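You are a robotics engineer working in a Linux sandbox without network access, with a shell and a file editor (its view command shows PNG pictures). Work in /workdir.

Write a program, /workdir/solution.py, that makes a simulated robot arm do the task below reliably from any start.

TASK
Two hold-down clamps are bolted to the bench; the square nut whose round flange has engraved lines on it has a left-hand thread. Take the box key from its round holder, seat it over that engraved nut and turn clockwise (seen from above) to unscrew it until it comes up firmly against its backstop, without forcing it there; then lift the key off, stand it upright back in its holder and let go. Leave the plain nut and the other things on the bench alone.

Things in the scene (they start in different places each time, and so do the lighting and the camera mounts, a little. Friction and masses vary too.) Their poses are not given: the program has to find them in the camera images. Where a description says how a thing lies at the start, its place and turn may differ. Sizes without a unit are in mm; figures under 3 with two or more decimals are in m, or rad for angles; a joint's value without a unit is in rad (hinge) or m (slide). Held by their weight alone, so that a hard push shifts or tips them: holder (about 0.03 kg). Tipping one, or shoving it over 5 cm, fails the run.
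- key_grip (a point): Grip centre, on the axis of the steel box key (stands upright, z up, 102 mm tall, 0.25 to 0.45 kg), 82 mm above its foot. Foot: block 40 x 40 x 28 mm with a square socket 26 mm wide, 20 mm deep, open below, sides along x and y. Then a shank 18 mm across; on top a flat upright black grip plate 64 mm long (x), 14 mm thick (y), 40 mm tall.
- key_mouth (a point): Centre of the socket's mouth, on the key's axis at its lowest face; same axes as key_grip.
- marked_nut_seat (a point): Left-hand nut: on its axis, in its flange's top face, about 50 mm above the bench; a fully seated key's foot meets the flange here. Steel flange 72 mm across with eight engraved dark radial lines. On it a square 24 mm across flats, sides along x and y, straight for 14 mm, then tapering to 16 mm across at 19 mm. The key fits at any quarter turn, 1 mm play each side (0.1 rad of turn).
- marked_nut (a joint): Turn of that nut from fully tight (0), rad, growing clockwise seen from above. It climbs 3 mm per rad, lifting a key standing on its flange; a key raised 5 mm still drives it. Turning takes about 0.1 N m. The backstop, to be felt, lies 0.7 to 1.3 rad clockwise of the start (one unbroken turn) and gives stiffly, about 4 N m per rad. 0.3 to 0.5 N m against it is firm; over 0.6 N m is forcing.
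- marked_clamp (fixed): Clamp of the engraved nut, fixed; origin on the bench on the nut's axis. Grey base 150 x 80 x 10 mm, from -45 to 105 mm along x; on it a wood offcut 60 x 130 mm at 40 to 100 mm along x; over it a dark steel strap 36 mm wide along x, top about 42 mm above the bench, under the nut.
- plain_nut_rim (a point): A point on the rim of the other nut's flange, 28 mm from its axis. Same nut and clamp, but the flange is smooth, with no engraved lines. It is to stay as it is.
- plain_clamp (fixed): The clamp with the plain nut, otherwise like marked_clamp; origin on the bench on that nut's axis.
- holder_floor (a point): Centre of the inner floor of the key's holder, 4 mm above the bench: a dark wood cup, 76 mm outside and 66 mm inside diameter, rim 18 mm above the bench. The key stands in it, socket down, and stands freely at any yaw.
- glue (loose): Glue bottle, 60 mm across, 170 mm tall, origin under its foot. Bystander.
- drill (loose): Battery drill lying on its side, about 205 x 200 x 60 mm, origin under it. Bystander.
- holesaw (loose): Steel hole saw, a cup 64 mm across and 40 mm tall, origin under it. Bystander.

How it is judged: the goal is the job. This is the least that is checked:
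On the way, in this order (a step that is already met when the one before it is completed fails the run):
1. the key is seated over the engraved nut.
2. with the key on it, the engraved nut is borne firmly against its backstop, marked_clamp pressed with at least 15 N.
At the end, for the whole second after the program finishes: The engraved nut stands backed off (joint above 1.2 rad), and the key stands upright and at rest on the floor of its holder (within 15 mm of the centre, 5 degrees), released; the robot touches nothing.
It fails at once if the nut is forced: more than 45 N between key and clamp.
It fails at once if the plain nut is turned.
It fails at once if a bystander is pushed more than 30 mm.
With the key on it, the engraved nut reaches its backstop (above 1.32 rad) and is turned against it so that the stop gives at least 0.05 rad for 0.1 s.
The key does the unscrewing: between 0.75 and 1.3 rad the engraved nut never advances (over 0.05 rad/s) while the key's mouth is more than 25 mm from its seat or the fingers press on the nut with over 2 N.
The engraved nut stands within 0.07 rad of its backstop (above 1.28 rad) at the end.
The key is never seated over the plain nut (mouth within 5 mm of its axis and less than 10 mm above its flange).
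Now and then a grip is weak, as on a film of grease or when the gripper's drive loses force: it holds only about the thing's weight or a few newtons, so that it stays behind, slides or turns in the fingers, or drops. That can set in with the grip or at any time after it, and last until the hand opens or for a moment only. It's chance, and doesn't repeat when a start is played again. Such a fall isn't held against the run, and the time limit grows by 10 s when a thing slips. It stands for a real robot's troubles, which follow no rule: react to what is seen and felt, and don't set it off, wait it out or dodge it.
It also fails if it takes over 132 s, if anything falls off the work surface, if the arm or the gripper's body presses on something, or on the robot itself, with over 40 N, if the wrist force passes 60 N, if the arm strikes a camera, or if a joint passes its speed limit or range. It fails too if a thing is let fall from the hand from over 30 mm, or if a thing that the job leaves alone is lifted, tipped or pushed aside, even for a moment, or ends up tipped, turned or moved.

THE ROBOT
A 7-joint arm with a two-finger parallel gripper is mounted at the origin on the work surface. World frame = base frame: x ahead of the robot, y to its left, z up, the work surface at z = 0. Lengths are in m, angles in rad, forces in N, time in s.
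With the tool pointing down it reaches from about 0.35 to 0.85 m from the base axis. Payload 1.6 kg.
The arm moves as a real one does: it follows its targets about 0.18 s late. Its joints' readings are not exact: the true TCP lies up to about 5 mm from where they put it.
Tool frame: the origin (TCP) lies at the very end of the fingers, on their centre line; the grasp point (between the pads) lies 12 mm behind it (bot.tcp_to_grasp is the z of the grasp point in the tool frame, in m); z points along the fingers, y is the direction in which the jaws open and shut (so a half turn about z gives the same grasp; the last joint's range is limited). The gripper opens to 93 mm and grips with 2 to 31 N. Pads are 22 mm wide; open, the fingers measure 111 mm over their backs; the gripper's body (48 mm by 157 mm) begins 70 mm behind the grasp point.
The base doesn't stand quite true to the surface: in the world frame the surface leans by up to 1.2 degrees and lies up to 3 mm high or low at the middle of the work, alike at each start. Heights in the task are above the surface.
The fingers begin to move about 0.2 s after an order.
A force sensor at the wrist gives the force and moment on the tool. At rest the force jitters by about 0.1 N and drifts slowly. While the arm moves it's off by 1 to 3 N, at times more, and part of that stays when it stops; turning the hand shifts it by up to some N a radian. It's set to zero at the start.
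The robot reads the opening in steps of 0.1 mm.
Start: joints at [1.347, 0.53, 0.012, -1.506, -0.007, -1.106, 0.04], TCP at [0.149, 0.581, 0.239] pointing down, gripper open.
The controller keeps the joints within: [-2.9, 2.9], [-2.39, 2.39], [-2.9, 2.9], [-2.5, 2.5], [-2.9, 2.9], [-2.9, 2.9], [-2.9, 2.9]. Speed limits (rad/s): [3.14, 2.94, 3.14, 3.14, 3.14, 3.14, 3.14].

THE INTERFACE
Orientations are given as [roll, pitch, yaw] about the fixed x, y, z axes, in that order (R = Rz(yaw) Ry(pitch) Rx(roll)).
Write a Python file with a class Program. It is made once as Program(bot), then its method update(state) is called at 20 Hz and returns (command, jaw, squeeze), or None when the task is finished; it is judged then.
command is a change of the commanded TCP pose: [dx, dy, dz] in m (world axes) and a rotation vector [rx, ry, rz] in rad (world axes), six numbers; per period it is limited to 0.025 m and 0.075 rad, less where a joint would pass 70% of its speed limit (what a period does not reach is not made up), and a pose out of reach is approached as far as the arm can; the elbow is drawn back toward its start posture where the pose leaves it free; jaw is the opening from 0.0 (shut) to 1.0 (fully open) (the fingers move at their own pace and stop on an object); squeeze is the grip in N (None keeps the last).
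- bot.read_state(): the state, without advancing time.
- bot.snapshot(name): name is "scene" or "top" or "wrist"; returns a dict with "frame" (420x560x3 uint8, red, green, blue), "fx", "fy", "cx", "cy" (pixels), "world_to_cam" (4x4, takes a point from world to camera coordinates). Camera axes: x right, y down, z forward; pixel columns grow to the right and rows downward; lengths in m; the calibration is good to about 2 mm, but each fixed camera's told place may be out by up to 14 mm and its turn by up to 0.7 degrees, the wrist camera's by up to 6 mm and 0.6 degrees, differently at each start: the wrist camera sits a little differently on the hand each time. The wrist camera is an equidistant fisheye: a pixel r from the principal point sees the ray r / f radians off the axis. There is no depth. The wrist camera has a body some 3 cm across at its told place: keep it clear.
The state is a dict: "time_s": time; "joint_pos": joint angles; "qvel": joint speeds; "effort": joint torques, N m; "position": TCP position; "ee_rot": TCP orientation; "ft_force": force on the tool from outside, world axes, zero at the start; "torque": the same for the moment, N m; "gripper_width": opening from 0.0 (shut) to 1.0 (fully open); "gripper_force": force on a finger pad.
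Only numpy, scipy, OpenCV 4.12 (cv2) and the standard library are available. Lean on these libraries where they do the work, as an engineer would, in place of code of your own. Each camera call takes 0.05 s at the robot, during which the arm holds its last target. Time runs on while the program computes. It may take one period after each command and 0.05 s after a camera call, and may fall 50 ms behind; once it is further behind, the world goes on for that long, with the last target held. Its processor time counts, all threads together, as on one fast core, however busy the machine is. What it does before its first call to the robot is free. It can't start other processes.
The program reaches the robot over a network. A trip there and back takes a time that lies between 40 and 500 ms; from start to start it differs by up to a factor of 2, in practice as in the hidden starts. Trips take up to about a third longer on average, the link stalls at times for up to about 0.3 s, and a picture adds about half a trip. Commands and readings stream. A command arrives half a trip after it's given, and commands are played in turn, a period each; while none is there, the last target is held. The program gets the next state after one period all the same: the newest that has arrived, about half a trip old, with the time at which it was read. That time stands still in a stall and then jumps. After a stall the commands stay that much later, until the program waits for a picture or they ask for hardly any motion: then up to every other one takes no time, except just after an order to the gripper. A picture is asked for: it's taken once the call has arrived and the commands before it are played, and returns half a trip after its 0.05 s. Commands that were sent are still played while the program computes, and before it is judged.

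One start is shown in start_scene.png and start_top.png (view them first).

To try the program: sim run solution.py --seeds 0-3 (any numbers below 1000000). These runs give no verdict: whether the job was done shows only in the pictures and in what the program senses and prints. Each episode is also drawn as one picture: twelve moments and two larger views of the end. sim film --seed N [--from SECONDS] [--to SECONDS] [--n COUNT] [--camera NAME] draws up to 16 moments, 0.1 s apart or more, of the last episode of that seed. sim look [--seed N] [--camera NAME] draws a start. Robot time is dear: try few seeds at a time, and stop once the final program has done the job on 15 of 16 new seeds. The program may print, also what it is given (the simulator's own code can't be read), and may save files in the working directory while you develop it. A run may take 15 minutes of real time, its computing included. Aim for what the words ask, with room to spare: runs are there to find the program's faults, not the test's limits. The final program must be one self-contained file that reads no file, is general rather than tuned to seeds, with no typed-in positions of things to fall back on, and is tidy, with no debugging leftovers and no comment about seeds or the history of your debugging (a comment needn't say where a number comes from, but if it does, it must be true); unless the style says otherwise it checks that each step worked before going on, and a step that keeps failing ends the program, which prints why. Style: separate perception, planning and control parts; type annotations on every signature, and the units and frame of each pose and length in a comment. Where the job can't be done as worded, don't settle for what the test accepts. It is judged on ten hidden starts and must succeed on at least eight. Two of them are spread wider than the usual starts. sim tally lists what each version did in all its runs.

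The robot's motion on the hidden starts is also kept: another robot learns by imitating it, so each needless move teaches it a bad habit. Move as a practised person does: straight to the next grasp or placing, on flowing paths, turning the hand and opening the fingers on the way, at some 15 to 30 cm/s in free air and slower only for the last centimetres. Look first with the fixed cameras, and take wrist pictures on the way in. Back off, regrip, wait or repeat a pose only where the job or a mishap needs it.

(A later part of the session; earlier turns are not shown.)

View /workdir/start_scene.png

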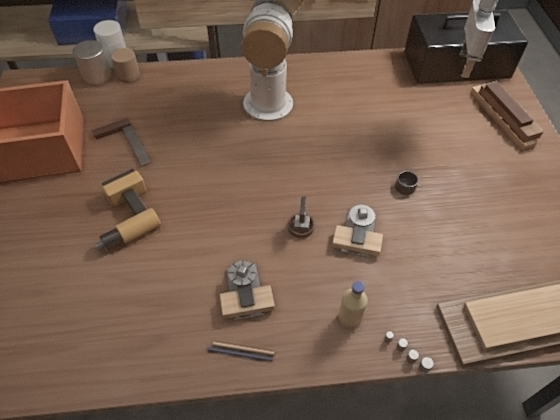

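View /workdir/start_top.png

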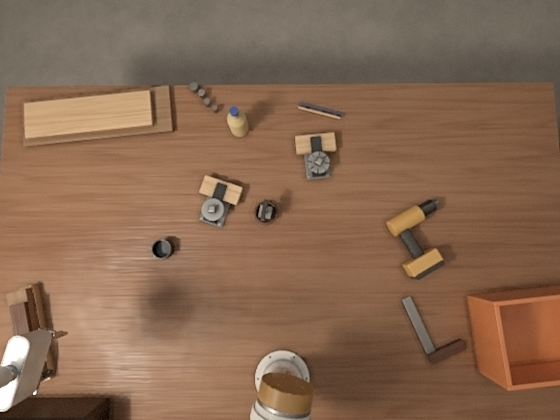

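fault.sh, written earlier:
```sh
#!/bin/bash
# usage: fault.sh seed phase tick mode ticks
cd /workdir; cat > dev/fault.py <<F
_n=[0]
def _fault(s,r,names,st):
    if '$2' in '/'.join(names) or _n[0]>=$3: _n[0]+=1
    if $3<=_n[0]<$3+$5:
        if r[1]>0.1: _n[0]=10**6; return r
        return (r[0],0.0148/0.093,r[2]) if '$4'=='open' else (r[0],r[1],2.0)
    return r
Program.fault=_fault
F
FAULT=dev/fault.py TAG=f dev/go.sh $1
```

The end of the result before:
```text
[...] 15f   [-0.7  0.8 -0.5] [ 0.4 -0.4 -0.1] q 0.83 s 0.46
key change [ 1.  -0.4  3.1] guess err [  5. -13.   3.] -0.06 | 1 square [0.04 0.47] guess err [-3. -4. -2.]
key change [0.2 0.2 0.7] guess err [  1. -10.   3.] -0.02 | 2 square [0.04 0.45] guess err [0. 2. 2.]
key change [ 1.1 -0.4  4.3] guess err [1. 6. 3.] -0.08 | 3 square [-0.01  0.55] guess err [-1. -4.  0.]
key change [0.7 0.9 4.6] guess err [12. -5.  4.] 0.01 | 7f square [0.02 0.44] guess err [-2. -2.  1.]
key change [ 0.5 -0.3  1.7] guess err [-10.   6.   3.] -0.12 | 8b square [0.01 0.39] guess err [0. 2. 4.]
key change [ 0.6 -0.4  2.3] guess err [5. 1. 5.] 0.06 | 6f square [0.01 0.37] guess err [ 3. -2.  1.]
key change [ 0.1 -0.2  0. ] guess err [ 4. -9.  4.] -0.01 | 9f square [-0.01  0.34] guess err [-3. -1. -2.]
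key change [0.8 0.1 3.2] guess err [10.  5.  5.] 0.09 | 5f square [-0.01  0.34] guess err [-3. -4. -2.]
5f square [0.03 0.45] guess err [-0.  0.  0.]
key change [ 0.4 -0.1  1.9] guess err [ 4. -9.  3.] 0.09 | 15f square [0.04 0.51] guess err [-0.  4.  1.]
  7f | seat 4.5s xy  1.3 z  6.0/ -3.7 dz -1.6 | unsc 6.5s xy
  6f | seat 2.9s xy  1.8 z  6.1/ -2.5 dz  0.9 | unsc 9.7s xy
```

```bash
cd /workdir; PYTHONPATH=dev python3 - <<'E'
from ed import *
rep("def key_edges(view: View, key: Pose, screens: Sequence[Box]) -> Edges:","def key_edges(view: View, key: Pose, screens: Sequence[Box], plate: Box = KEY_PLATE) -> Edges:")
rep("    plate = KEY_PLATE._replace(half=KEY_PLATE.half - (0, 0.0004, 0))  # rounded, it looks thinner\n","")
rep("    edges = key_edges(view, expected, hand_boxes(hand, PLATE_THICKNESS))\n","    plate = KEY_PLATE._replace(half=KEY_PLATE.half - (0, 0.0004, 0))  # as it looks between the pads\n    edges = key_edges(view, expected, hand_boxes(hand, PLATE_THICKNESS), plate)\n")
rep("for x in np.linspace(-0.008, 0.008, 5)]","for x in (-0.007, 0, 0.007)]")
save()
E
sed -i 's/find_standing_key(v,g,\(.*\));N+=1/K=find_standing_key(v,g,\1);N+=1;Q.append([x for x in Q if x[1] is K][0])/' dev/t_st.py; python3 dev/t_st.py 1 2 3 7f 8b 6f 9f 5f 15f; dev/fault.sh 8 return_key 26 open 5
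```

```text
1 3 q 0.73-0.82 med [-0.3  0.1 -0.5] ptp [0.6 0.3 1.6]
1 6 q 0.77-0.78 med [0. 0. 0.] ptp [0.  0.1 0.2]
2 3 q 0.79-0.83 med [-0. -0. -0.] ptp [0.2 0.2 0.6]
2 6 q 0.76-0.77 med [ 0.  -0.   0.1] ptp [0.1 0.  0.4]
3 3 q 0.87-0.89 med [ 0.  -0.   0.1] ptp [0.1 0.  0.2]
3 6 q 0.65-0.73 med [-0.   0.1  0. ] ptp [0.1 0.3 1.4]
7f 3 q 0.80-0.87 med [0.  0.  0.1] ptp [0.4 0.5 1.3]
7f 5 q 0.76-0.86 med [-0.2 -0.1 -0.2] ptp [1.4 0.5 2.3]
7f 7 q 0.82-0.84 med [ 0.  -0.   0.1] ptp [0.1 0.  0.3]
8b 3 q 0.81-0.82 med [-0.  0. -0.] ptp [0.1 0.  0.2]
8b 5 q 0.78-0.80 med [ 0. -0.  0.] ptp [0. 0. 0.]
8b 8 q 0.82-0.83 med [ 0. -0.  0.] ptp [0.  0.1 0.3]
6f 3 q 0.74-0.80 med [ 0.  -0.  -0.8] ptp [0.4 0.2 2.6]
6f 7 q 0.82-0.86 med [-0.2 -1.1 -1.6] ptp [0.3 1.2 1.9]
6f 9 q 0.77-0.81 med [0. 0. 0.] ptp [0.  0.1 0.3]
9f 3 q 0.70-0.75 med [-0.1  0.1 -0.3] ptp [0.1 0.1 0.3]
9f 6 q 0.79-0.80 med [ 0. -0.  0.] ptp [0.1 0.1 0.2]
5f 3 q 0.79-0.81 med [-0. -0.  0.] ptp [0.1 0.  0.5]
5f 7 q 0.79-0.84 med [ 0. -0. -0.] ptp [0.  0.4 0.8]
15f 3 q 0.84-0.85 med [-0.   0.  -0.1] ptp [0.6 0.  1. ]
0.19909569422403972
seed 8: ran (60.48 s, 3.39 s of it while the program computed)
  peaks : {'wrist_N': 8.55, 'joint_speed': 0.59}
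  printed:
    The backstop bore 0.40 N m after 1.18 rad.
    At 26.2 s the key slipped out of the fingers.
    Done: the nut is at its backstop and the key stands in its holder.
seed 8 drawn, picture: /workdir/pics/film_38_8.png
```

```bash
cd /workdir; PYTHONPATH=dev python3 - <<'E'
from ed import *
rep("    if agreed < 0.65:","    if agreed < 0.82:")
rep('''        change = difference(leg.goal, start)
''','''        change = difference(leg.goal, start)
        if abs(yaw_of(leg.goal) - yaw_of(start)) > np.pi:  # the last joint cannot go the short way
            change[3:] *= 1 - 2 * np.pi / np.linalg.norm(change[3:])
''')
rep("def seated_key(",'''def approach_yaw(nut: Pose, hand_yaw: float) -> float:
    """The yaw nearest hand_yaw that leaves the last joint room for seating and the whole turn."""
    bearing = np.arctan2(nut[1, 3], nut[0, 3])
    return float(np.clip(hand_yaw, max(bearing, 0) - 0.4, min(bearing, 0) + 1.7))


def seated_key(''')
rep('''            yaw = yaw_of(self.arm.target)
            view, screens''','''            yaw = approach_yaw(self.nut, yaw_of(self.arm.target))
            view, screens''')
rep('''                trouble = "the key does not go down over the nut"
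''','''                trouble = "the key does not go down over the nut"
                self.free_turn = 0.0  # the attempt may have turned the nut
''')
rep("self.key = upright(self.nut[:3, 3], yaw_of(self.arm.target))","self.key = upright(self.nut[:3, 3], yaw_of(self.arm.hand()))")
rep("        self.holder: Pose | None = None\n","        self.holder: Pose = pose()\n")
rep("self.things = layout\n","self.things = layout\n                self.holder = pose(self.key[:3, 3])\n")
cut("    def job(","    def survey_bench(",'''    def job(self) -> Motion:
        self.survey_bench()
        self.correct_survey((yield from self.locate_key()))
        for _ in range(MOST_GRASPS):
            try:
                yield from self.take_key()
                if not self.unscrewed:
                    if not stands_on(self.key, self.nut, 0.005):
                        yield from self.seat_key()
                    yield from self.unscrew()
                yield from self.return_key()
                yield from self.arm.release()
            except Mishap as mishap:
                self.report(str(mishap))
                yield from self.arm.release()
                if isinstance(mishap, KeyLost):
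                    yield from self.recover_key(mishap.hand)
            yield from self.locate_key()
            if self.unscrewed and stands_on(self.key, self.holder, 0.012):
                return
        raise Failure(f"the job was not done in {MOST_GRASPS} grasps")

    def report(self, event: str) -> None:
        print(f"At {self.arm.time():.1f} s {event}.")

''')
cut("    def locate_key(","    def recover_key(",'''    def move_empty(self, goal: Pose) -> Motion:
        detour = passes_glue(self.arm.target, goal, self.glue, JAW_SPAN / 2)
        yield from self.arm.follow(hop(self.arm.target, goal, detour * (GLUE_HEIGHT + CLEARANCE)))

    def locate_key(self) -> Motion:
        """Go over the standing key with open jaws and measure its pose; return the View."""
        for _ in range(MOST_TRIES):
            yield from self.move_empty(raised(grasp_of(self.key), LOOK_RISE))
            view, hand = yield from self.look()
            key = find_standing_key(view, self.key, hand_boxes(hand, self.arm.gap()))
            if key is not None:
                self.key = key
                return view
            self.report("the key is not where it was expected")
            yield from self.recover_key(hand)
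        raise Failure("the wrist camera does not show the key standing")

    def correct_survey(self, view: View) -> None:
        """Measure the holder round the key; the fixed cameras are out by about as much elsewhere."""
        under_key = pose(self.key[:3, 3])
        holder = find_holder(view, under_key, key_boxes(self.key, 0.001), 0.008)
        error = difference(under_key, self.holder)[:3]
        self.nut, self.things = shifted(self.nut, error), self.things + error
        self.holder = under_key if holder is None else holder

''')
rep('''            over = at_height(pointing_down(lost_at[:3, 3], yaw_of(lost_at)), SEARCH_HEIGHT)
            self.arm.opening = JAW_SPAN
            yield from self.arm.follow(hop(self.arm.target, over, SEARCH_HEIGHT))
''','''            yaw = np.clip(yaw_of(lost_at), -0.8, 0.8)  # from here the wrist reaches any grasp
            over = pointing_down((*lost_at[:2, 3], SEARCH_HEIGHT), yaw)
            self.arm.opening = JAW_SPAN
            yield from self.move_empty(over)
''')
rep('''SQUARE_HEIGHT - 0.003)
''','''SQUARE_HEIGHT - 0.003)
        if level_distance(lost_at, self.nut) < 0.1:
            self.free_turn = 0.0  # the falling key may have turned the nut
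''')
rep("yaw_of(hand) / 2, np.pi","yaw_of(hand), np.pi")
rep('print(f"At {self.arm.time():.1f} s the key was seen to have shifted in the fingers.")','self.report("the key was seen to have shifted in the fingers")')
rep('print(f"At {self.arm.time():.1f} s {trouble}.")','self.report(trouble)')
rep('''print(f"At {self.arm.time():.1f} s the key landed above the holder's floor.")''','''self.report("the key landed above the holder's floor")''')
rep('print("The backstop bore {1:.2f} N m after {0:.2f} rad.".format(*turner.measured()))','angle, torque = turner.measured()\n            self.report(f"the nut stood at its backstop with {torque:.2f} N m, after {angle:.2f} rad")')
save()
E
cat > dev/t_pl.py <<'E'
import sys,pickle,time;sys.path.insert(0,'.')
import solution as S
from solution import *
r0=S.refine
def rf(v,e,g,d):
    T,q=r0(v,e,g,d);print('%.2f'%q,end=' ');return T,q
S.refine=rf
for s in sys.argv[1:]:
    R=pickle.load(open(f'dev/data/r{s}.pkl','rb'));L=survey(View.of(R['pics'][0][1]),View.of(R['pics'][1][1]))
    for n,w,st,b,h in R['pics'][3:]:
        v,hand=WristCamera(*b['camera']).resolve(w)
        for t in L.things:
            g=pose((*t[:2],.052));u=v.project(g[:3,3])
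            if .4<t[0]<.7 and .1<abs(t[1])<.33 and t[1]*L.nut[1,3]<0 and 40<u[0]<520 and 40<u[1]<300:find_nut(v,g,hand_boxes(hand,.093))
E
python3 dev/t_pl.py 1 2 3 8b 6f 9f 5f 8f; echo; awk 'length>100{print FILENAME": "FNR}' solution.py; wc -l solution.py; sed -n '/^# Planning/,$p' solution.py
```

```text
0.47 0.50 0.56 0.48 0.51 0.52 
solution.py: 987
solution.py: 1081
1103 solution.py
# Planning
# ======================================================================================

PERIOD = 0.05
GRASP = pose((0, 0, 0.067), (np.pi, 0, 0))  # the hand in the key's frame: pads cover the plate
LOOK_RISE = 0.065     # m, hand above the grasp while it looks at the standing key
SEARCH_HEIGHT = 0.19  # m, world z of the TCP while it looks for a lost key
CLEARANCE = 0.030     # m, under the carried key; allows for its sliding in the fingers
NUT_STANDOFF = 0.030  # m, key short of the nut, so that the camera sees the square past it
HAND_RADIUS = 0.085   # m, of the gripper's body about the hand's axis
TRAVEL_SPEED, NEAR_SPEED = 0.21, 0.08  # m/s, mean over a leg
TURN_SPEED = 0.8      # rad/s, mean over a leg


class Leg(NamedTuple):
    goal: Pose                   # of the hand
    speed: float = TRAVEL_SPEED  # m/s
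    overlap: float = 0.0         # s by which it begins before the previous leg ends


def eased_shares(duration: float) -> Array:
    """The share of a move to do in each period: smooth ramps about a steady middle."""
    time = (np.arange(np.ceil(duration / PERIOD)) + 0.5) * PERIOD
    ramp = np.minimum(np.minimum(time, time[::-1]) / min(0.7, 0.4 * duration), 1)
    pace = np.sin(ramp * np.pi / 2) ** 2
    return pace / pace.sum()


def blend(start: Pose, legs: Sequence[Leg]) -> Array:
    """One command per period for a path on which each leg flows into the next."""
    commands, begin = np.zeros((0, 6)), 0
    for leg in legs:
        change = difference(leg.goal, start)
        if abs(yaw_of(leg.goal) - yaw_of(start)) > np.pi:  # the last joint cannot go the short way
            change[3:] *= 1 - 2 * np.pi / np.linalg.norm(change[3:])
        length, angle = np.linalg.norm(change[:3]), np.linalg.norm(change[3:])
        shares = eased_shares(max(length / leg.speed, 2.6 * np.sqrt(length),
                                  angle / TURN_SPEED, PERIOD))
        begin = max(begin, len(commands) - round(leg.overlap / PERIOD))
        end = begin + len(shares)
        commands = np.pad(commands, ((0, max(0, end - len(commands))), (0, 0)))
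        commands[begin:end] += shares[:, None] * change
        start = leg.goal
    return commands


def pointing_down(position: ArrayLike, yaw: float) -> Pose:
    return upright(position, yaw) @ pose(rotvec=(np.pi, 0, 0))


def grasp_of(key: Pose) -> Pose:
    """The upright hand on the plate of a standing key."""
    return pointing_down((key @ GRASP)[:3, 3], yaw_of(key))


def at_height(frame: Pose, height: float) -> Pose:
    return raised(frame, height - frame[2, 3])


def hop(start: Pose, goal: Pose, height: float) -> list[Leg]:
    """Up to at least height (m, world z of the TCP), across, and down onto goal."""
    height = max(height, goal[2, 3])
    return [Leg(at_height(start, max(height, start[2, 3]))),
            Leg(at_height(goal, height), overlap=0.3), Leg(goal, overlap=0.3)]


def passes_glue(start: Pose, goal: Pose, glue: Array | None, radius: float) -> bool:
    """Whether a disc of radius (m) going from start to goal would come near the bottle."""
    if glue is None:
        return False
    path = np.linspace(start[:2, 3], goal[:2, 3], 50)
    return bool(np.linalg.norm(path - glue[:2], axis=1).min() < radius + GLUE_RADIUS + 0.015)


def approach_yaw(nut: Pose, hand_yaw: float) -> float:
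    """The yaw nearest hand_yaw that leaves the last joint room for seating and the whole turn."""
    bearing = np.arctan2(nut[1, 3], nut[0, 3])
    return float(np.clip(hand_yaw, max(bearing, 0) - 0.4, min(bearing, 0) + 1.7))


def seated_key(nut: Pose, key_yaw: float) -> Pose:
    """The key's pose on the nut, at the quarter turn nearest to key_yaw."""
    return upright(nut[:3, 3], nearest_turn(yaw_of(nut), key_yaw, np.pi / 2))


def righting_arc(key: Pose, bench: float) -> list[Pose]:
    """Hand poses, one per period, that stand a lying key up on the bench (m, world z).

    The hand pinches the plate loosely near its top. The key swivels between the pads under
    its weight and rolls over the lower edge of its foot, to stand where the foot lay.
    Toward the end, where the weight no longer helps, the hand rolls with it and presses.
    """
    pinch, tip, press, half_foot = 0.092, 0.008, 0.005, KEY_FOOT.half[0]  # m
    up = np.array([0.0, 0.0, 1.0])
    along = np.append(key[:2, 2], 0) / np.linalg.norm(key[:2, 2])
    progress = np.r_[0, np.cumsum(eased_shares(4.0))][:, None]
    late = np.clip(2 * progress - 1, 0, 1)
    lean = lean_of(key) * (1 - progress)
    path = (np.append(key[:2, 3], bench)
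            + along * (pinch * np.sin(lean) + half_foot * (2 - np.cos(lean)))
            + up * (pinch * np.cos(lean) + half_foot * np.sin(lean) - press * late))
    first = apply(key, pinch * up)
    first[2] = max(first[2], bench + tip + 0.002)
    path += (first - path[0]) * np.clip(1 - progress / 0.6, 0, 1)
    hand = pointing_down(-tip * up, nearest_turn(np.arctan2(along[1], along[0]), 0, np.pi))
    on_edge = abs(key[2, 0]) > abs(key[2, 1])  # more of the pads touches, so it swivels less
    rolls = np.interp(late, (0, 1), (-0.5 if on_edge else 0, 0.5)) * np.cross(along, up)
    return [pose(point, roll) @ hand for point, roll in zip(path, rolls)]


def stands_on(key: Pose, base: Pose, radius: float) -> bool:
    """Whether the key stands upright at base's level, within radius (m) of its origin."""
    return (level_distance(key, base) < radius and abs(key[2, 3] - base[2, 3]) < 0.008
            and lean_of(key) < 0.07)


# ======================================================================================
# Control
# ======================================================================================

LIGHT_GRIP, FIRM_GRIP = 9.0, 31.0  # N; the light one lets the key give if it lands hard
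PIVOT_GRIP = 2.2         # N, lets the key swivel between the pads
NEAR_OPENING = 0.045     # m, of the jaws around the plate
TOUCH_FORCE = 3.0        # N, at the expected level
BLOCKED_FORCE = 10.0     # N, well above that level
NUT_DRAG = 0.1           # N m, until it has been measured
FIRM_TORQUE = 0.32       # N m against the backstop, on top of the drag
MOST_TORQUE = 0.44       # N m in all
TURN_STIFFNESS = 3.3     # N m/rad, of backstop, grip and wrist in series, erring high
FREE_TURN, MOST_TURN = 0.7, 1.8  # rad of the key: the backstop lies between them
SOCKET_PLAY = 0.09       # rad each way


class Arm:
    """Keeps the commanded pose and the recent readings, and turns paths into commands."""

    def __init__(self, state: dict[str, Any]) -> None:
        self.readings: deque[dict[str, Any]] = deque([state], maxlen=3)
        self.target: Pose = self.hand()
        self.opening = JAW_SPAN    # m, as ordered
        self.squeeze = LIGHT_GRIP  # N, as ordered
        self.holding = False
        self.tare = np.zeros(6)    # N and N m, world axes

    def sense(self, state: dict[str, Any]) -> None:
        if state["time_s"] > self.time():
            self.readings.append(state)

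    def rest_at(self, state: dict[str, Any]) -> None:
        """Start afresh from a reading taken at a standstill in free air."""
        self.readings.clear()
        self.readings.append(state)
        self.tare = np.r_[state["ft_force"], state["torque"]]
        astray = difference(self.hand(), self.target)
        if np.linalg.norm(astray[:3]) > 0.004 or np.linalg.norm(astray[3:]) > 0.015:
            self.target = self.hand()  # the controller has cut a command short

    def time(self) -> float:
        return self.readings[-1]["time_s"]

    def hand(self) -> Pose:
        state = self.readings[-1]
        return pose(state["position"], Rotation.from_euler("xyz", state["ee_rot"]).as_rotvec())

    def gap(self) -> float:
        """Measured opening of the jaws, m."""
        return self.readings[-1]["gripper_width"] * JAW_SPAN

    def load(self) -> Array:
        """Contact force (N) and moment (N m) on the hand, world axes, lightly smoothed."""
        return np.mean([np.r_[s["ft_force"], s["torque"]] for s in self.readings], 0) - self.tare

    def check_grip(self) -> None:
        if self.holding and self.gap() < PLATE_THICKNESS - 0.003:
            raise KeyLost(self.hand())

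    def send(self, command: Array) -> Motion:
        self.target = shifted(self.target, command[:3])
        self.target[:3, :3] = pose(rotvec=command[3:])[:3, :3] @ self.target[:3, :3]
        yield command

    def step(self, command: Array) -> Motion:
        """Give one command, or brake if the key is gone."""
        try:
            self.check_grip()
        except KeyLost:
            for share in (0.8, 0.6, 0.4, 0.2):
                yield from self.send(share * command)
            raise
        yield from self.send(command)

    def pause(self, duration: float) -> Motion:
        for _ in range(round(duration / PERIOD)):
            yield from self.step(np.zeros(6))

    def follow(self, legs: Sequence[Leg]) -> Motion:
        for command in blend(self.target, legs):
            yield from self.step(command)

    def grip(self, width: float, squeeze: float) -> Motion:
        """Close with squeeze (N) on something width (m) across."""
        self.opening, self.squeeze = 0.0, squeeze
        deadline = self.time() + 3
        while abs(self.gap() - width) > 0.002 or self.readings[-1]["gripper_force"] < 0.3:
            if self.time() > deadline:
                raise Mishap(f"the jaws closed to {1000 * self.gap():.1f} mm, not onto the plate")
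            yield from self.pause(PERIOD)

    def release(self) -> Motion:
        """Open the jaws and wait until they have parted from what they held."""
        parted = min(self.gap() + 0.002, JAW_SPAN - 0.002)
        self.opening, self.holding = np.clip(parted + 0.02, NEAR_OPENING, JAW_SPAN), False
        deadline = self.time() + 3
        while self.gap() < parted:
            if self.time() > deadline:
                raise Failure("the jaws do not let go")
            yield from self.pause(PERIOD)

    def land(self, goal: Pose, entry: float, enough: float) -> Motion:
        """Line up over goal, clear of entry, and sink until the key lands or is below enough.

        entry, enough and the returned final height are in m above goal. Readings come
        late, so the pace falls to a creep at goal's level.
        """
        level = goal[2, 3]
        over = at_height(goal, max(self.target[2, 3], level + entry + 0.015))
        lining_up = deque(blend(self.target, [Leg(over)]))
        self.squeeze, speed = LIGHT_GRIP, 0.0
        while True:
            seen = self.hand()[2, 3] - level
            landed = self.load()[2] > (TOUCH_FORCE if seen < 0.004 else BLOCKED_FORCE)
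            if landed or seen < enough:
                height = seen if landed else min(seen, 0)
                yield from self.follow([Leg(at_height(self.target, level + height))])
                return height
            if len(lining_up) * PERIOD < 0.3:
                speed = min(speed + 0.3 * PERIOD, 2.2 * max(self.target[2, 3] - level, 0) + 0.0015)
            command = lining_up.popleft() if lining_up else np.zeros(6)
            command[2] -= speed * PERIOD
            yield from self.step(command)


class Turner:
    """Turns the seated key clockwise about its own axis, climbing with the nut."""

    def __init__(self, arm: Arm, key: Pose) -> None:
        self.arm = arm
        self.start = arm.target
        self.key = key
        self.angle = 0.0                     # rad, clockwise, as commanded
        self.give = np.array([0, 0, 0.0007])  # m, world: off the flange, and away from any load

    def measured(self) -> tuple[float, float]:
        """Clockwise turn of the hand (rad) and the torque that resists it (N m), as last read."""
        start = yaw_of(self.start)
        yaws = [nearest_turn(state["ee_rot"][2], start, 2 * np.pi) for state in self.arm.readings]
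        return start - np.mean(yaws), self.arm.load()[5]

    def advance(self, angle: float) -> Motion:
        self.angle += angle
        force = self.arm.load()[:3]
        self.give += 1e-4 * PERIOD * (force - np.clip(force, -3, 3))
        turned = turned_about(self.start, self.key, -self.angle)
        goal = shifted(turned, self.give + (0, 0, NUT_CLIMB * self.angle))
        yield from self.arm.step(difference(goal, self.arm.target))

    def bear_on_backstop(self, free_turn: float) -> Motion:
        """Turn until the backstop is borne firmly; the first free_turn rad are known to be free.

        Beyond that the target leads the last reading by no more than would give the wanted
        torque if the backstop began right there, so a slow link cannot force the nut.
        """
        self.arm.squeeze = FIRM_GRIP
        drags, speed, firm_since = [NUT_DRAG], 0.0, np.inf
        while self.arm.time() < firm_since + 0.15:
            angle, torque = self.measured()
            if self.arm.gap() > PLATE_THICKNESS + 0.0015:
                raise Mishap("the key turned in the fingers")
            if angle > MOST_TURN:
                raise Failure("no backstop was felt")
            if torque > MOST_TORQUE + 0.08:
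                raise Mishap("the nut jammed")
            if 2 * SOCKET_PLAY < angle < free_turn:
                drags.append(torque)
            drag = np.median(drags)
            wanted = min(drag + FIRM_TORQUE, MOST_TORQUE)
            firm_since = min(firm_since, self.arm.time()) if torque > wanted - 0.025 else np.inf
            leash = angle + (wanted - max(torque, drag)) / TURN_STIFFNESS
            pace = 8 * (leash - self.angle)
            if self.angle < free_turn:
                pace = max(pace, 3.5 * (free_turn - 0.05 - self.angle), 0.12)
            speed = np.clip(pace, -0.1, min(speed + 2 * PERIOD, 0.6))
            yield from self.advance(speed * PERIOD)

    def ease_off(self) -> Motion:
        """Turn back into the socket's play: that frees the key and leaves the nut where it is."""
        back = self.measured()[1] / TURN_STIFFNESS + SOCKET_PLAY / 2
        for share in eased_shares(0.45):
            yield from self.advance(-share * back)


# ======================================================================================
# The job
# ======================================================================================

MOST_GRASPS = 5
MOST_TRIES = 3


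class Program:
    def __init__(self, bot: Any) -> None:
        self.bot = bot
        self.arm = Arm(bot.read_state())
        self.camera: WristCamera | None = None
        self.key: Pose = pose()         # where the key stands, or stood before it was lifted
        self.nut: Pose = pose()
        self.holder: Pose = pose()
        self.glue: Array | None = None  # m, world
        self.things = np.empty((0, 3))  # m, world
        self.grasp: Pose = GRASP        # the hand in the held key's frame
        self.free_turn = FREE_TURN      # rad that the nut is known to have left
        self.unscrewed = False
        self.steps = self.job()

    def update(self, state: dict[str, Any]) -> tuple[list[float], float, float] | None:
        self.arm.sense(state)
        try:
            command = next(self.steps)
        except StopIteration:
            print("Done: the nut is at its backstop and the key stands in its holder.")
            return None
        except (Failure, Mishap) as failure:
            print(f"Stopped: {failure}.")
            return None
        return command.tolist(), self.arm.opening / JAW_SPAN, self.arm.squeeze

    def job(self) -> Motion:
        self.survey_bench()
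        self.correct_survey((yield from self.locate_key()))
        for _ in range(MOST_GRASPS):
            try:
                yield from self.take_key()
                if not self.unscrewed:
                    if not stands_on(self.key, self.nut, 0.005):
                        yield from self.seat_key()
                    yield from self.unscrew()
                yield from self.return_key()
                yield from self.arm.release()
            except Mishap as mishap:
                self.report(str(mishap))
                yield from self.arm.release()
                if isinstance(mishap, KeyLost):
                    yield from self.recover_key(mishap.hand)
            yield from self.locate_key()
            if self.unscrewed and stands_on(self.key, self.holder, 0.012):
                return
        raise Failure(f"the job was not done in {MOST_GRASPS} grasps")

    def report(self, event: str) -> None:
        print(f"At {self.arm.time():.1f} s {event}.")

    def survey_bench(self) -> None:
        for _ in range(MOST_TRIES):
            layout = survey(View.of(self.bot.snapshot("top")), View.of(self.bot.snapshot("scene")))
            wrist = View.of(self.bot.snapshot("wrist"), fisheye=True)
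            self.camera = calibrate_wrist(wrist, self.arm.hand())
            if layout and self.camera:
                self.key, self.nut, self.glue, self.things = layout
                self.holder = pose(self.key[:3, 3])
                return
        raise Failure("the wrist camera does not show the pads" if layout else
                      "the fixed cameras do not show both the key and the engraved nut")

    def look(self) -> Motion:
        """Let the arm catch up; return the wrist camera's View and the hand's Pose in it."""
        yield from self.arm.pause(0.2)
        shot = self.bot.snapshot("wrist")
        self.arm.rest_at(self.bot.read_state())
        self.arm.check_grip()
        return self.camera.resolve(shot)

    def move_empty(self, goal: Pose) -> Motion:
        detour = passes_glue(self.arm.target, goal, self.glue, JAW_SPAN / 2)
        yield from self.arm.follow(hop(self.arm.target, goal, detour * (GLUE_HEIGHT + CLEARANCE)))

    def locate_key(self) -> Motion:
        """Go over the standing key with open jaws and measure its pose; return the View."""
        for _ in range(MOST_TRIES):
            yield from self.move_empty(raised(grasp_of(self.key), LOOK_RISE))
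            view, hand = yield from self.look()
            key = find_standing_key(view, self.key, hand_boxes(hand, self.arm.gap()))
            if key is not None:
                self.key = key
                return view
            self.report("the key is not where it was expected")
            yield from self.recover_key(hand)
        raise Failure("the wrist camera does not show the key standing")

    def correct_survey(self, view: View) -> None:
        """Measure the holder round the key; the fixed cameras are out by about as much elsewhere."""
        under_key = pose(self.key[:3, 3])
        holder = find_holder(view, under_key, key_boxes(self.key, 0.001), 0.008)
        error = difference(under_key, self.holder)[:3]
        self.nut, self.things = shifted(self.nut, error), self.things + error
        self.holder = under_key if holder is None else holder

    def recover_key(self, lost_at: Pose) -> Motion:
        """Look down from high over the place where the key was lost; stand it up if it fell."""
        levels = self.holder[2, 3] - HOLDER_FLOOR, self.nut[2, 3] - FLANGE_HEIGHT - NUT_CLIMB / 2
        stands = self.holder, self.nut, raised(self.nut, SQUARE_HEIGHT - 0.003)
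        if level_distance(lost_at, self.nut) < 0.1:
            self.free_turn = 0.0  # the falling key may have turned the nut
        for _ in range(MOST_TRIES):
            yaw = np.clip(yaw_of(lost_at), -0.8, 0.8)  # from here the wrist reaches any grasp
            over = pointing_down((*lost_at[:2, 3], SEARCH_HEIGHT), yaw)
            self.arm.opening = JAW_SPAN
            yield from self.move_empty(over)
            view, hand = yield from self.look()
            bench = np.average(levels, weights=[level_distance(over, self.nut),
                                                level_distance(over, self.holder)])
            key = find_lost_key(view, np.append(over[:2, 3], bench), stands,
                                hand_boxes(hand, JAW_SPAN))
            if key is None:
                lost_at = self.key
            elif lean_of(key) > 0.3:
                yield from self.stand_key_up(key, bench)
                lost_at = self.arm.target
            else:
                self.key = upright(key[:3, 3], nearest_turn(yaw_of(key), yaw_of(hand), np.pi))
                return
        raise Failure("the key was not found" if key is None else "the fallen key will not stand")

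    def stand_key_up(self, key: Pose, bench: float) -> Motion:
        """Raise the lying key onto its foot, on the bench (m, world z)."""
        arc = righting_arc(key, bench)
        width = 2 * abs(arc[0][:3, 1] @ key[:3, :3]).round() @ KEY_PLATE.half
        self.arm.opening = width + 0.016
        fingers = apply(arc[0], np.outer((-1, 1), (0, self.arm.opening / 2, 0)))
        if cdist(fingers[:, :2], self.things[:, :2]).min() < 0.045:
            raise Failure("the fallen key lies too close to another thing to be taken")
        yield from self.arm.land(arc[0], 0.08, 0.003)
        yield from self.arm.grip(width, PIVOT_GRIP)
        for hand in arc:
            yield from self.arm.step(difference(hand, self.arm.target))
        yield from self.arm.release()

    def take_key(self) -> Motion:
        hand = grasp_of(self.key)
        self.arm.opening, self.grasp = NEAR_OPENING, GRASP
        yield from self.arm.follow([Leg(at_height(hand, self.arm.target[2, 3])),
                                    Leg(hand, NEAR_SPEED, overlap=0.3)])
        yield from self.arm.grip(PLATE_THICKNESS, LIGHT_GRIP)
        self.arm.holding = True

    def carry_and_look(self, key: Pose) -> Motion:
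        """Carry the key to a pose and check how it is held; return the View and its screens."""
        start, goal = self.arm.target, key @ self.grasp
        obstacle = self.nut[2, 3] + SQUARE_HEIGHT if level_distance(start, goal) > 0.02 else 0.0
        if passes_glue(start, goal, self.glue, KEY_PLATE.half[0]):
            obstacle = GLUE_HEIGHT
        yield from self.arm.follow(hop(start, goal, obstacle + CLEARANCE + self.grasp[2, 3]))
        view, hand = yield from self.look()
        slipped = find_slipped_key(view, hand, hand @ np.linalg.inv(self.grasp))
        if slipped is not None:
            self.report("the key was seen to have shifted in the fingers")
            self.grasp = np.linalg.inv(slipped) @ hand
        held = hand @ np.linalg.inv(self.grasp)
        return view, key_boxes(held, 0.002) + hand_boxes(hand, PLATE_THICKNESS)

    def seat_key(self) -> Motion:
        short = pose((-NUT_STANDOFF, 0, SQUARE_HEIGHT + CLEARANCE))
        for _ in range(MOST_TRIES):
            yaw = approach_yaw(self.nut, yaw_of(self.arm.target))
            view, screens = yield from self.carry_and_look(upright(self.nut[:3, 3], yaw) @ short)
            nut = find_nut(view, self.nut, screens)
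            if nut is None:
                trouble = "the wrist camera does not show the engraved nut"
            else:
                self.nut, self.key = nut, seated_key(nut, yaw)
                height = yield from self.arm.land(self.key @ self.grasp, SQUARE_HEIGHT, -0.008)
                if abs(height) < 0.008:
                    return
                trouble = "the key does not go down over the nut"
                self.free_turn = 0.0  # the attempt may have turned the nut
            self.report(trouble)
        raise Failure(trouble)

    def unscrew(self) -> Motion:
        turner = Turner(self.arm, self.key)
        try:
            yield from turner.bear_on_backstop(self.free_turn)
            self.unscrewed = True
            angle, torque = turner.measured()
            self.report(f"the nut stood at its backstop with {torque:.2f} N m, after {angle:.2f} rad")
            yield from turner.ease_off()
        finally:
            self.free_turn = max(0.0, self.free_turn - turner.angle)
            self.nut = raised(self.nut, NUT_CLIMB * turner.angle)
            self.key = upright(self.nut[:3, 3], yaw_of(self.arm.hand()))

    def return_key(self) -> Motion:
        yaw, depth = yaw_of(self.arm.target), HOLDER_RIM - HOLDER_FLOOR
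        if passes_glue(self.holder, self.holder, self.glue, HAND_RADIUS):
            dx, dy = self.glue[:2] - self.holder[:2, 3]
            yaw = np.arctan2(dy, dx)  # the gripper's flat side toward the bottle
        for _ in range(MOST_TRIES):
            over = raised(upright(self.holder[:3, 3], yaw), depth + CLEARANCE)
            view, screens = yield from self.carry_and_look(over)
            holder = find_holder(view, self.holder, screens, 0.015)
            if holder is not None:
                self.holder = holder
            self.key = upright(self.holder[:3, 3], yaw)
            if (yield from self.arm.land(self.key @ self.grasp, depth, 0.003)) < 0.008:
                return
            self.report("the key landed above the holder's floor")
        raise Failure("the key does not go down into its holder")
```

```bash
cd /workdir; PYTHONPATH=dev python3 - <<'E'
from ed import *
rep("Measure the holder round the key; the fixed cameras are out by about as much elsewhere.","Measure the holder, and take the fixed cameras' error there out of the other places.")
rep("the nut stood at its backstop with {torque:.2f} N m, after","the backstop bore {torque:.2f} N m, after a turn of")
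rep("PERIOD = 0.05\n","PERIOD = 0.05  # s\n")
rep("self.angle = 0.0                     #","self.angle = 0.0                      #")
rep("    def __init__(self, hand: Pose) -> None:\n        super()",'    """The jaws have closed on nothing while they should hold the key."""\n\n    def __init__(self, hand: Pose) -> None:\n        super()')
rep("class Program:\n",'class Program:\n    """Runs the job, one command per call of update."""\n\n')
save()
E
sim run solution.py --seeds 100-105 | sed 's/(forces smoothed.*limit)//' | grep -v printed:
```

```text
seed 100: ran (29.81 s, 0.73 s of it while the program computed)
  peaks : {'wrist_N': 8.64, 'joint_speed': 0.24}
    At 20.9 s the backstop bore 0.39 N m, after a turn of 1.23 rad.
    Done: the nut is at its backstop and the key stands in its holder.
seed 101: ran (31.31 s, 0.58 s of it while the program computed)
  peaks : {'wrist_N': 8.87, 'joint_speed': 0.2}
    At 22.2 s the backstop bore 0.41 N m, after a turn of 1.30 rad.
    Done: the nut is at its backstop and the key stands in its holder.
seed 102: ran (36.92 s, 0.68 s of it while the program computed)
  peaks : {'wrist_N': 11.68, 'joint_speed': 0.31}
    At 27.1 s the backstop bore 0.40 N m, after a turn of 1.41 rad.
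    Done: the nut is at its backstop and the key stands in its holder.
seed 103: ran (38.63 s, 0.71 s of it while the program computed)
  peaks : {'wrist_N': 8.71, 'joint_speed': 0.3}
    At 28.8 s the backstop bore 0.40 N m, after a turn of 1.46 rad.
    Done: the nut is at its backstop and the key stands in its holder.
seed 104: ran (32.82 s, 0.73 s of it while the program computed)
  peaks : {'wrist_N': 8.82, 'joint_speed': 0.35}
    At 23.6 s the backstop bore 0.42 N m, after a turn of 1.36 rad.
    Done: the nut is at its backstop and the key stands in its holder.
seed 105: ran (31.78 s, 0.75 s of it while the program computed)
  peaks : {'wrist_N': 18.42, 'joint_speed': 0.21}
    At 22.7 s the backstop bore 0.42 N m, after a turn of 1.21 rad.
    Done: the nut is at its backstop and the key stands in its holder.
seed 100 drawn, picture: /workdir/pics/film_44_100.png
seed 101 drawn, picture: /workdir/pics/film_44_101.png
seed 102 drawn, picture: /workdir/pics/film_44_102.png
seed 103 drawn, picture: /workdir/pics/film_44_103.png
seed 104 drawn, picture: /workdir/pics/film_44_104.png
seed 105 drawn, picture: /workdir/pics/film_44_105.png
6 run
```

```bash
cd /workdir; for r in 106-110 111-115; do sim run solution.py --seeds $r | sed 's/(forces smoothed.*limit)//' | grep -v 'printed:\|drawn'; done
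python3 -c "
import cv2,glob,numpy as np
a=[]
for s in range(100,116):
    im=cv2.imread(sorted(glob.glob(f'pics/film_*_{s}.png'))[-1])
    a.append(np.hstack([im[800:1000,190:410],cv2.resize(im[450:675,900:1200],(267,200))]))
cv2.imwrite('/tmp/m.png',np.vstack([np.hstack(a[i:i+4]) for i in range(0,16,4)]))"
```

View /tmp/m.png

View /workdir/pics/film_44_105.png

```text
seed 106: ran (36.0 s, 0.72 s of it while the program computed)
  peaks : {'wrist_N': 11.0, 'joint_speed': 0.36}
    At 26.2 s the backstop bore 0.39 N m, after a turn of 1.29 rad.
    Done: the nut is at its backstop and the key stands in its holder.
seed 107: ran (33.12 s, 0.72 s of it while the program computed)
  peaks : {'wrist_N': 10.43, 'joint_speed': 0.19}
    At 24.1 s the backstop bore 0.41 N m, after a turn of 1.34 rad.
    Done: the nut is at its backstop and the key stands in its holder.
seed 108: ran (31.18 s, 0.69 s of it while the program computed)
  peaks : {'wrist_N': 8.71, 'joint_speed': 0.23}
    At 22.3 s the backstop bore 0.41 N m, after a turn of 1.37 rad.
    Done: the nut is at its backstop and the key stands in its holder.
seed 109: ran (31.82 s, 0.8 s of it while the program computed)
  peaks : {'wrist_N': 9.01, 'joint_speed': 0.27}
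    At 23.1 s the backstop bore 0.40 N m, after a turn of 1.43 rad.
    Done: the nut is at its backstop and the key stands in its holder.
seed 110: ran (32.78 s, 0.66 s of it while the program computed)
  peaks : {'wrist_N': 17.79, 'joint_speed': 0.3}
    At 22.9 s the backstop bore 0.39 N m, after a turn of 1.13 rad.
    Done: the nut is at its backstop and the key stands in its holder.
5 run
seed 111: ran (34.62 s, 0.61 s of it while the program computed)
  peaks : {'wrist_N': 12.02, 'joint_speed': 0.24}
    At 24.6 s the backstop bore 0.41 N m, after a turn of 1.18 rad.
    Done: the nut is at its backstop and the key stands in its holder.
seed 112: ran (30.9 s, 0.64 s of it while the program computed)
  peaks : {'wrist_N': 8.9, 'joint_speed': 0.33}
    At 21.3 s the backstop bore 0.40 N m, after a turn of 1.06 rad.
    Done: the nut is at its backstop and the key stands in its holder.
seed 113: ran (28.96 s, 0.72 s of it while the program computed)
  peaks : {'wrist_N': 9.16, 'joint_speed': 0.33}
    At 20.4 s the backstop bore 0.40 N m, after a turn of 1.08 rad.
    Done: the nut is at its backstop and the key stands in its holder.
seed 114: ran (31.35 s, 0.71 s of it while the program computed)
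  peaks : {'wrist_N': 6.89, 'joint_speed': 0.36}
    At 22.4 s the backstop bore 0.43 N m, after a turn of 1.44 rad.
    Done: the nut is at its backstop and the key stands in its holder.
seed 115: ran (32.72 s, 0.64 s of it while the program computed)
  peaks : {'wrist_N': 10.16, 'joint_speed': 0.36}
    At 23.1 s the backstop bore 0.42 N m, after a turn of 1.04 rad.
    Done: the nut is at its backstop and the key stands in its holder.
5 run
```

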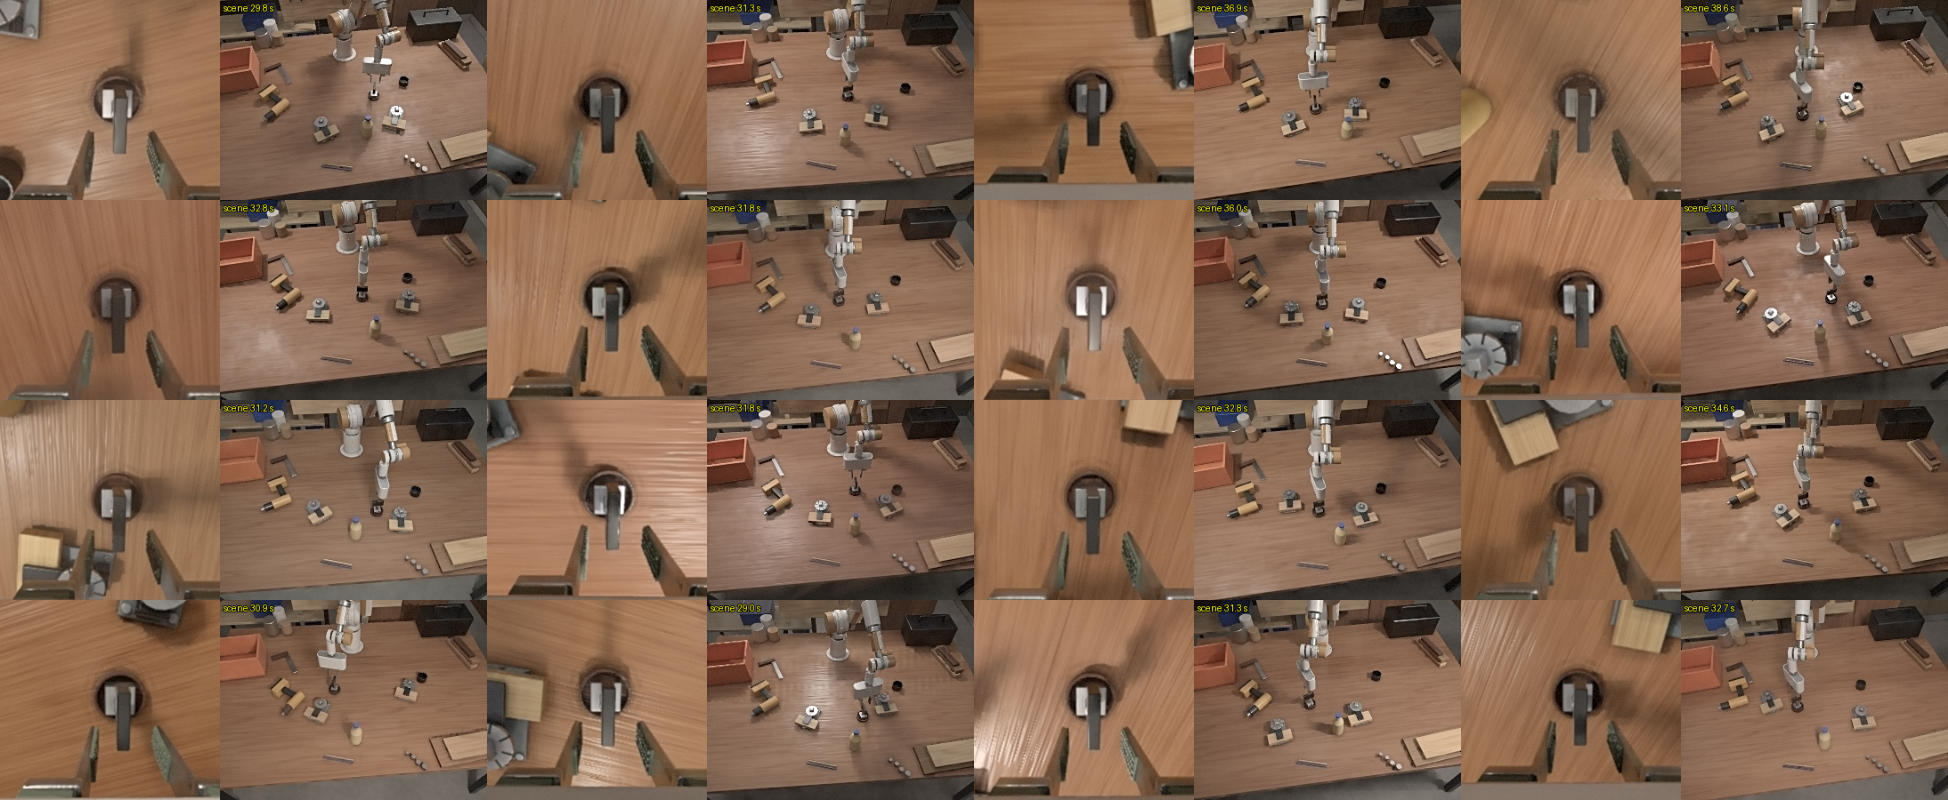

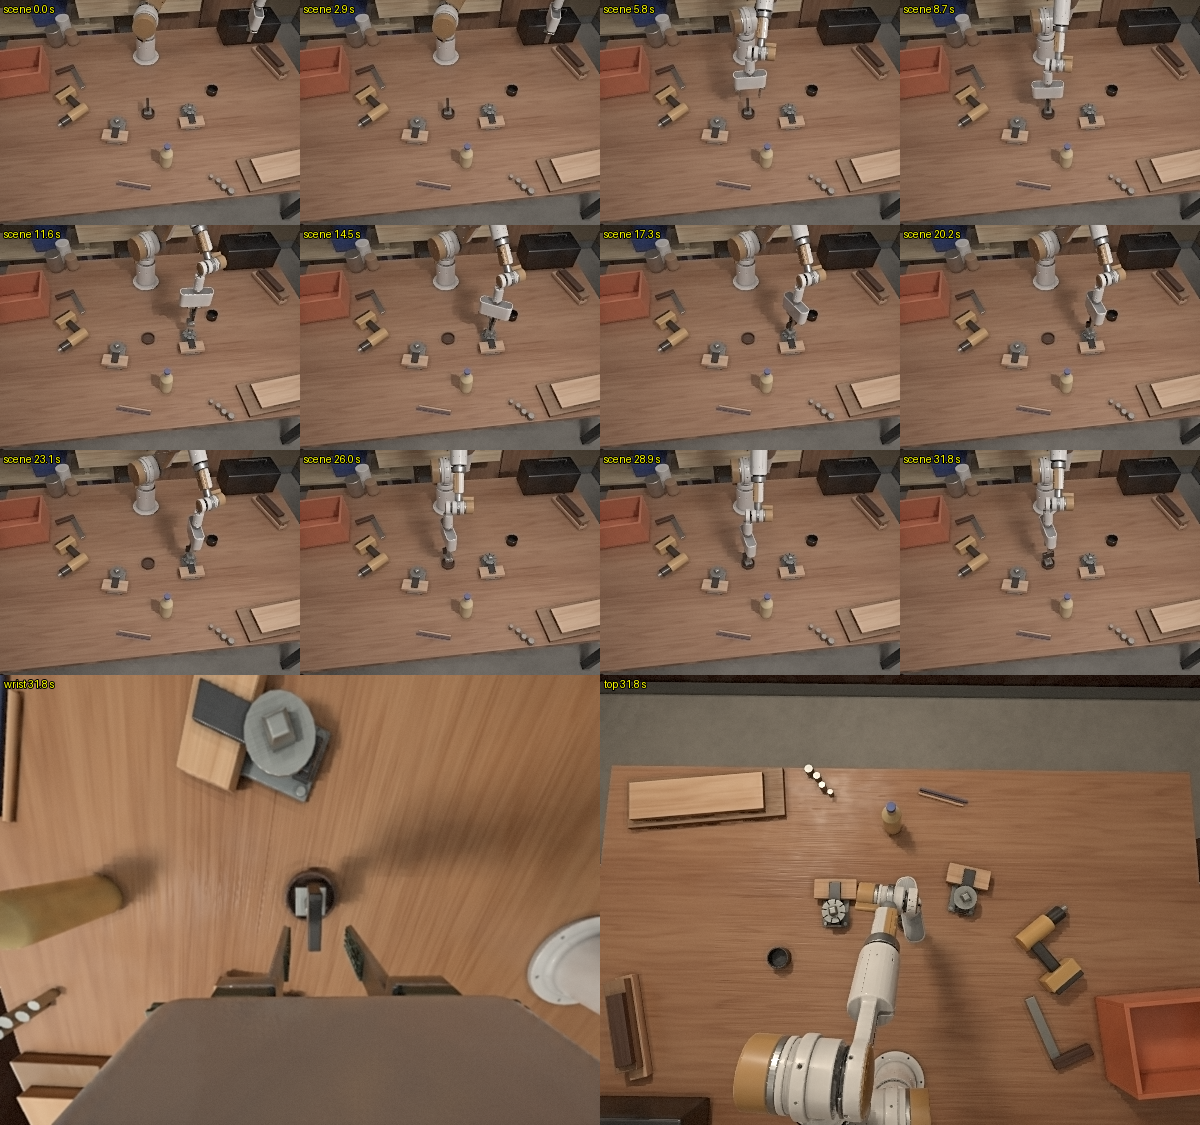

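```bash
cd /workdir; cat > dev/t_end.py <<'E'
import sys,pickle;sys.path.insert(0,'.')
from solution import *
for s in '1 2 3 8b 6f 9f 8f'.split():
    R=pickle.load(open(f'dev/data/r{s}.pkl','rb'));N=[f[2] for f in R['fits'] if f[4]=='find_nut'][-1]
    L=[l[0] for l in R['log'] if 'bear_on' in l[3]];a=L[0]['ee_rot'][2]-np.array([x['ee_rot'][2] for x in L]);T=np.array([x['torque'][2] for x in L])
    T-=np.median(T[(a>.3)&(a<.7)]);m=(T>.05)&(T<.25);k,c=np.polyfit(a[m],T[m],1);stop=-c/k-.087-.01
    for n,w,st,b,h in R['pics'][3:]:
        v,hand=WristCamera(*b['camera']).resolve(w);u=v.project(N[:3,3])
        if st['time_s']>L[-1]['time_s'] and 40<u[0]<520 and 40<u[1]<310:
            E=find_nut(v,raised(N,.003),hand_boxes(hand,.045))
            if E is not None:print(s,'stop felt at nut turn %.3f, nut left at %.3f'%(stop,nearest_turn(yaw_of(N)-yaw_of(E),stop,np.pi/4)))
# replay the recovery steps against recorded pictures with an ideal arm
for s in ('8b','8f','6f'):
    R=pickle.load(open(f'dev/data/r{s}.pkl','rb'));k=[f[0] for f in R['fits'] if f[4]=='find_lost_key'][0]
    pics=iter(R['pics'][:3]+R['pics'][k:]);st=dict(R['pics'][2][2])
    class B:
        read_state=lambda _:dict(st)
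        snapshot=lambda _,n:next(pics)[1]
    p=Program(B());p.survey_bench();b=R['pics'][k][3];p.key,p.nut,p.holder=b['key'],b['nut'],b['holder']
    st.update(R['pics'][k][2]);p.arm=Arm(dict(st))
    def g():
        yield from p.recover_key(p.arm.hand());yield from p.locate_key();yield from p.take_key()
    top=np.zeros(2)
    for c in g():
        top=np.maximum(top,[np.linalg.norm(c[:3]),np.linalg.norm(c[3:])]);T=p.arm.target
        w=p.arm.opening or (.064 if st['gripper_width']>.6 else .014)
        st.update(time_s=st['time_s']+.05,position=T[:3,3].copy(),ee_rot=Rotation.from_matrix(T[:3,:3]).as_euler('xyz'),gripper_width=w/.093,gripper_force=5.*(p.arm.opening==0));p.arm.sense(dict(st))
    print(s,'recovery replay ok, holding',p.arm.holding,'largest step',top.round(3))
E
python3 dev/t_end.py; sim tally | tail -8; awk 'length>100' solution.py | wc -l; grep -n -i 'seed\|debug\|open(' solution.py; sed -n 1,22p solution.py; rm -rf __pycache__
```

```text
2 stop felt at nut turn 0.920, nut left at 0.912
2 stop felt at nut turn 0.920, nut left at 0.913
8b recovery replay ok, holding True largest step [0.007 0.001]
8f recovery replay ok, holding True largest step [0.011 0.066]
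6f recovery replay ok, holding True largest step [0.01  0.064]
version 13, dev/run.py: 1 runs, on seeds 8; peak wrist force 6 N, highest fall 76 mm, largest shift of a thing to be left alone 0 mm
version 14, dev/run.py: 1 runs, on seeds 8; peak wrist force 9 N, highest fall 0 mm, largest shift of a thing to be left alone 0 mm
version 15, dev/run.py: 1 runs, on seeds 6; peak wrist force 9 N, highest fall 62 mm, largest shift of a thing to be left alone 0 mm
version 16, dev/run.py: 1 runs, on seeds 15; peak wrist force 27 N, highest fall 24 mm, largest shift of a thing to be left alone 0 mm
version 17, dev/run.py: 1 runs, on seeds 9; peak wrist force 8 N, highest fall 2 mm, largest shift of a thing to be left alone 0 mm
version 18, dev/run.py: 1 runs, on seeds 5; peak wrist force 42 N, highest fall 1 mm, largest shift of a thing to be left alone 0 mm
version 19, dev/run.py: 1 runs, on seeds 8; peak wrist force 9 N, highest fall 52 mm, largest shift of a thing to be left alone 0 mm
version 20, solution.py as it stands: 16 runs, on seeds 100-115; peak wrist force 18 N, highest fall 0 mm, largest shift of a thing to be left alone 0 mm
0
"""Back the engraved left-hand nut off to its backstop with the box key, and put the key back.

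Units are m, rad, N, N m and s throughout. A Pose is a 4x4 transform, in the world
(robot base) frame unless a comment names another. The things' own frames, z up:
  key     origin at the centre of the socket's mouth, x along the grip plate
  nut     origin on the axis in the flange's top face, x and y along the square's sides
  holder  origin at the centre of the inner floor
"hand" is the tool frame: origin at the TCP, z along the fingers, y across the jaws.
"""
from collections import deque
from collections.abc import Generator, Sequence
from typing import Any, NamedTuple

import cv2
import numpy as np
from numpy.typing import ArrayLike
from scipy import ndimage
from scipy.optimize import least_squares
from scipy.spatial.distance import cdist
from scipy.spatial.transform import Rotation

Array = np.ndarray
```

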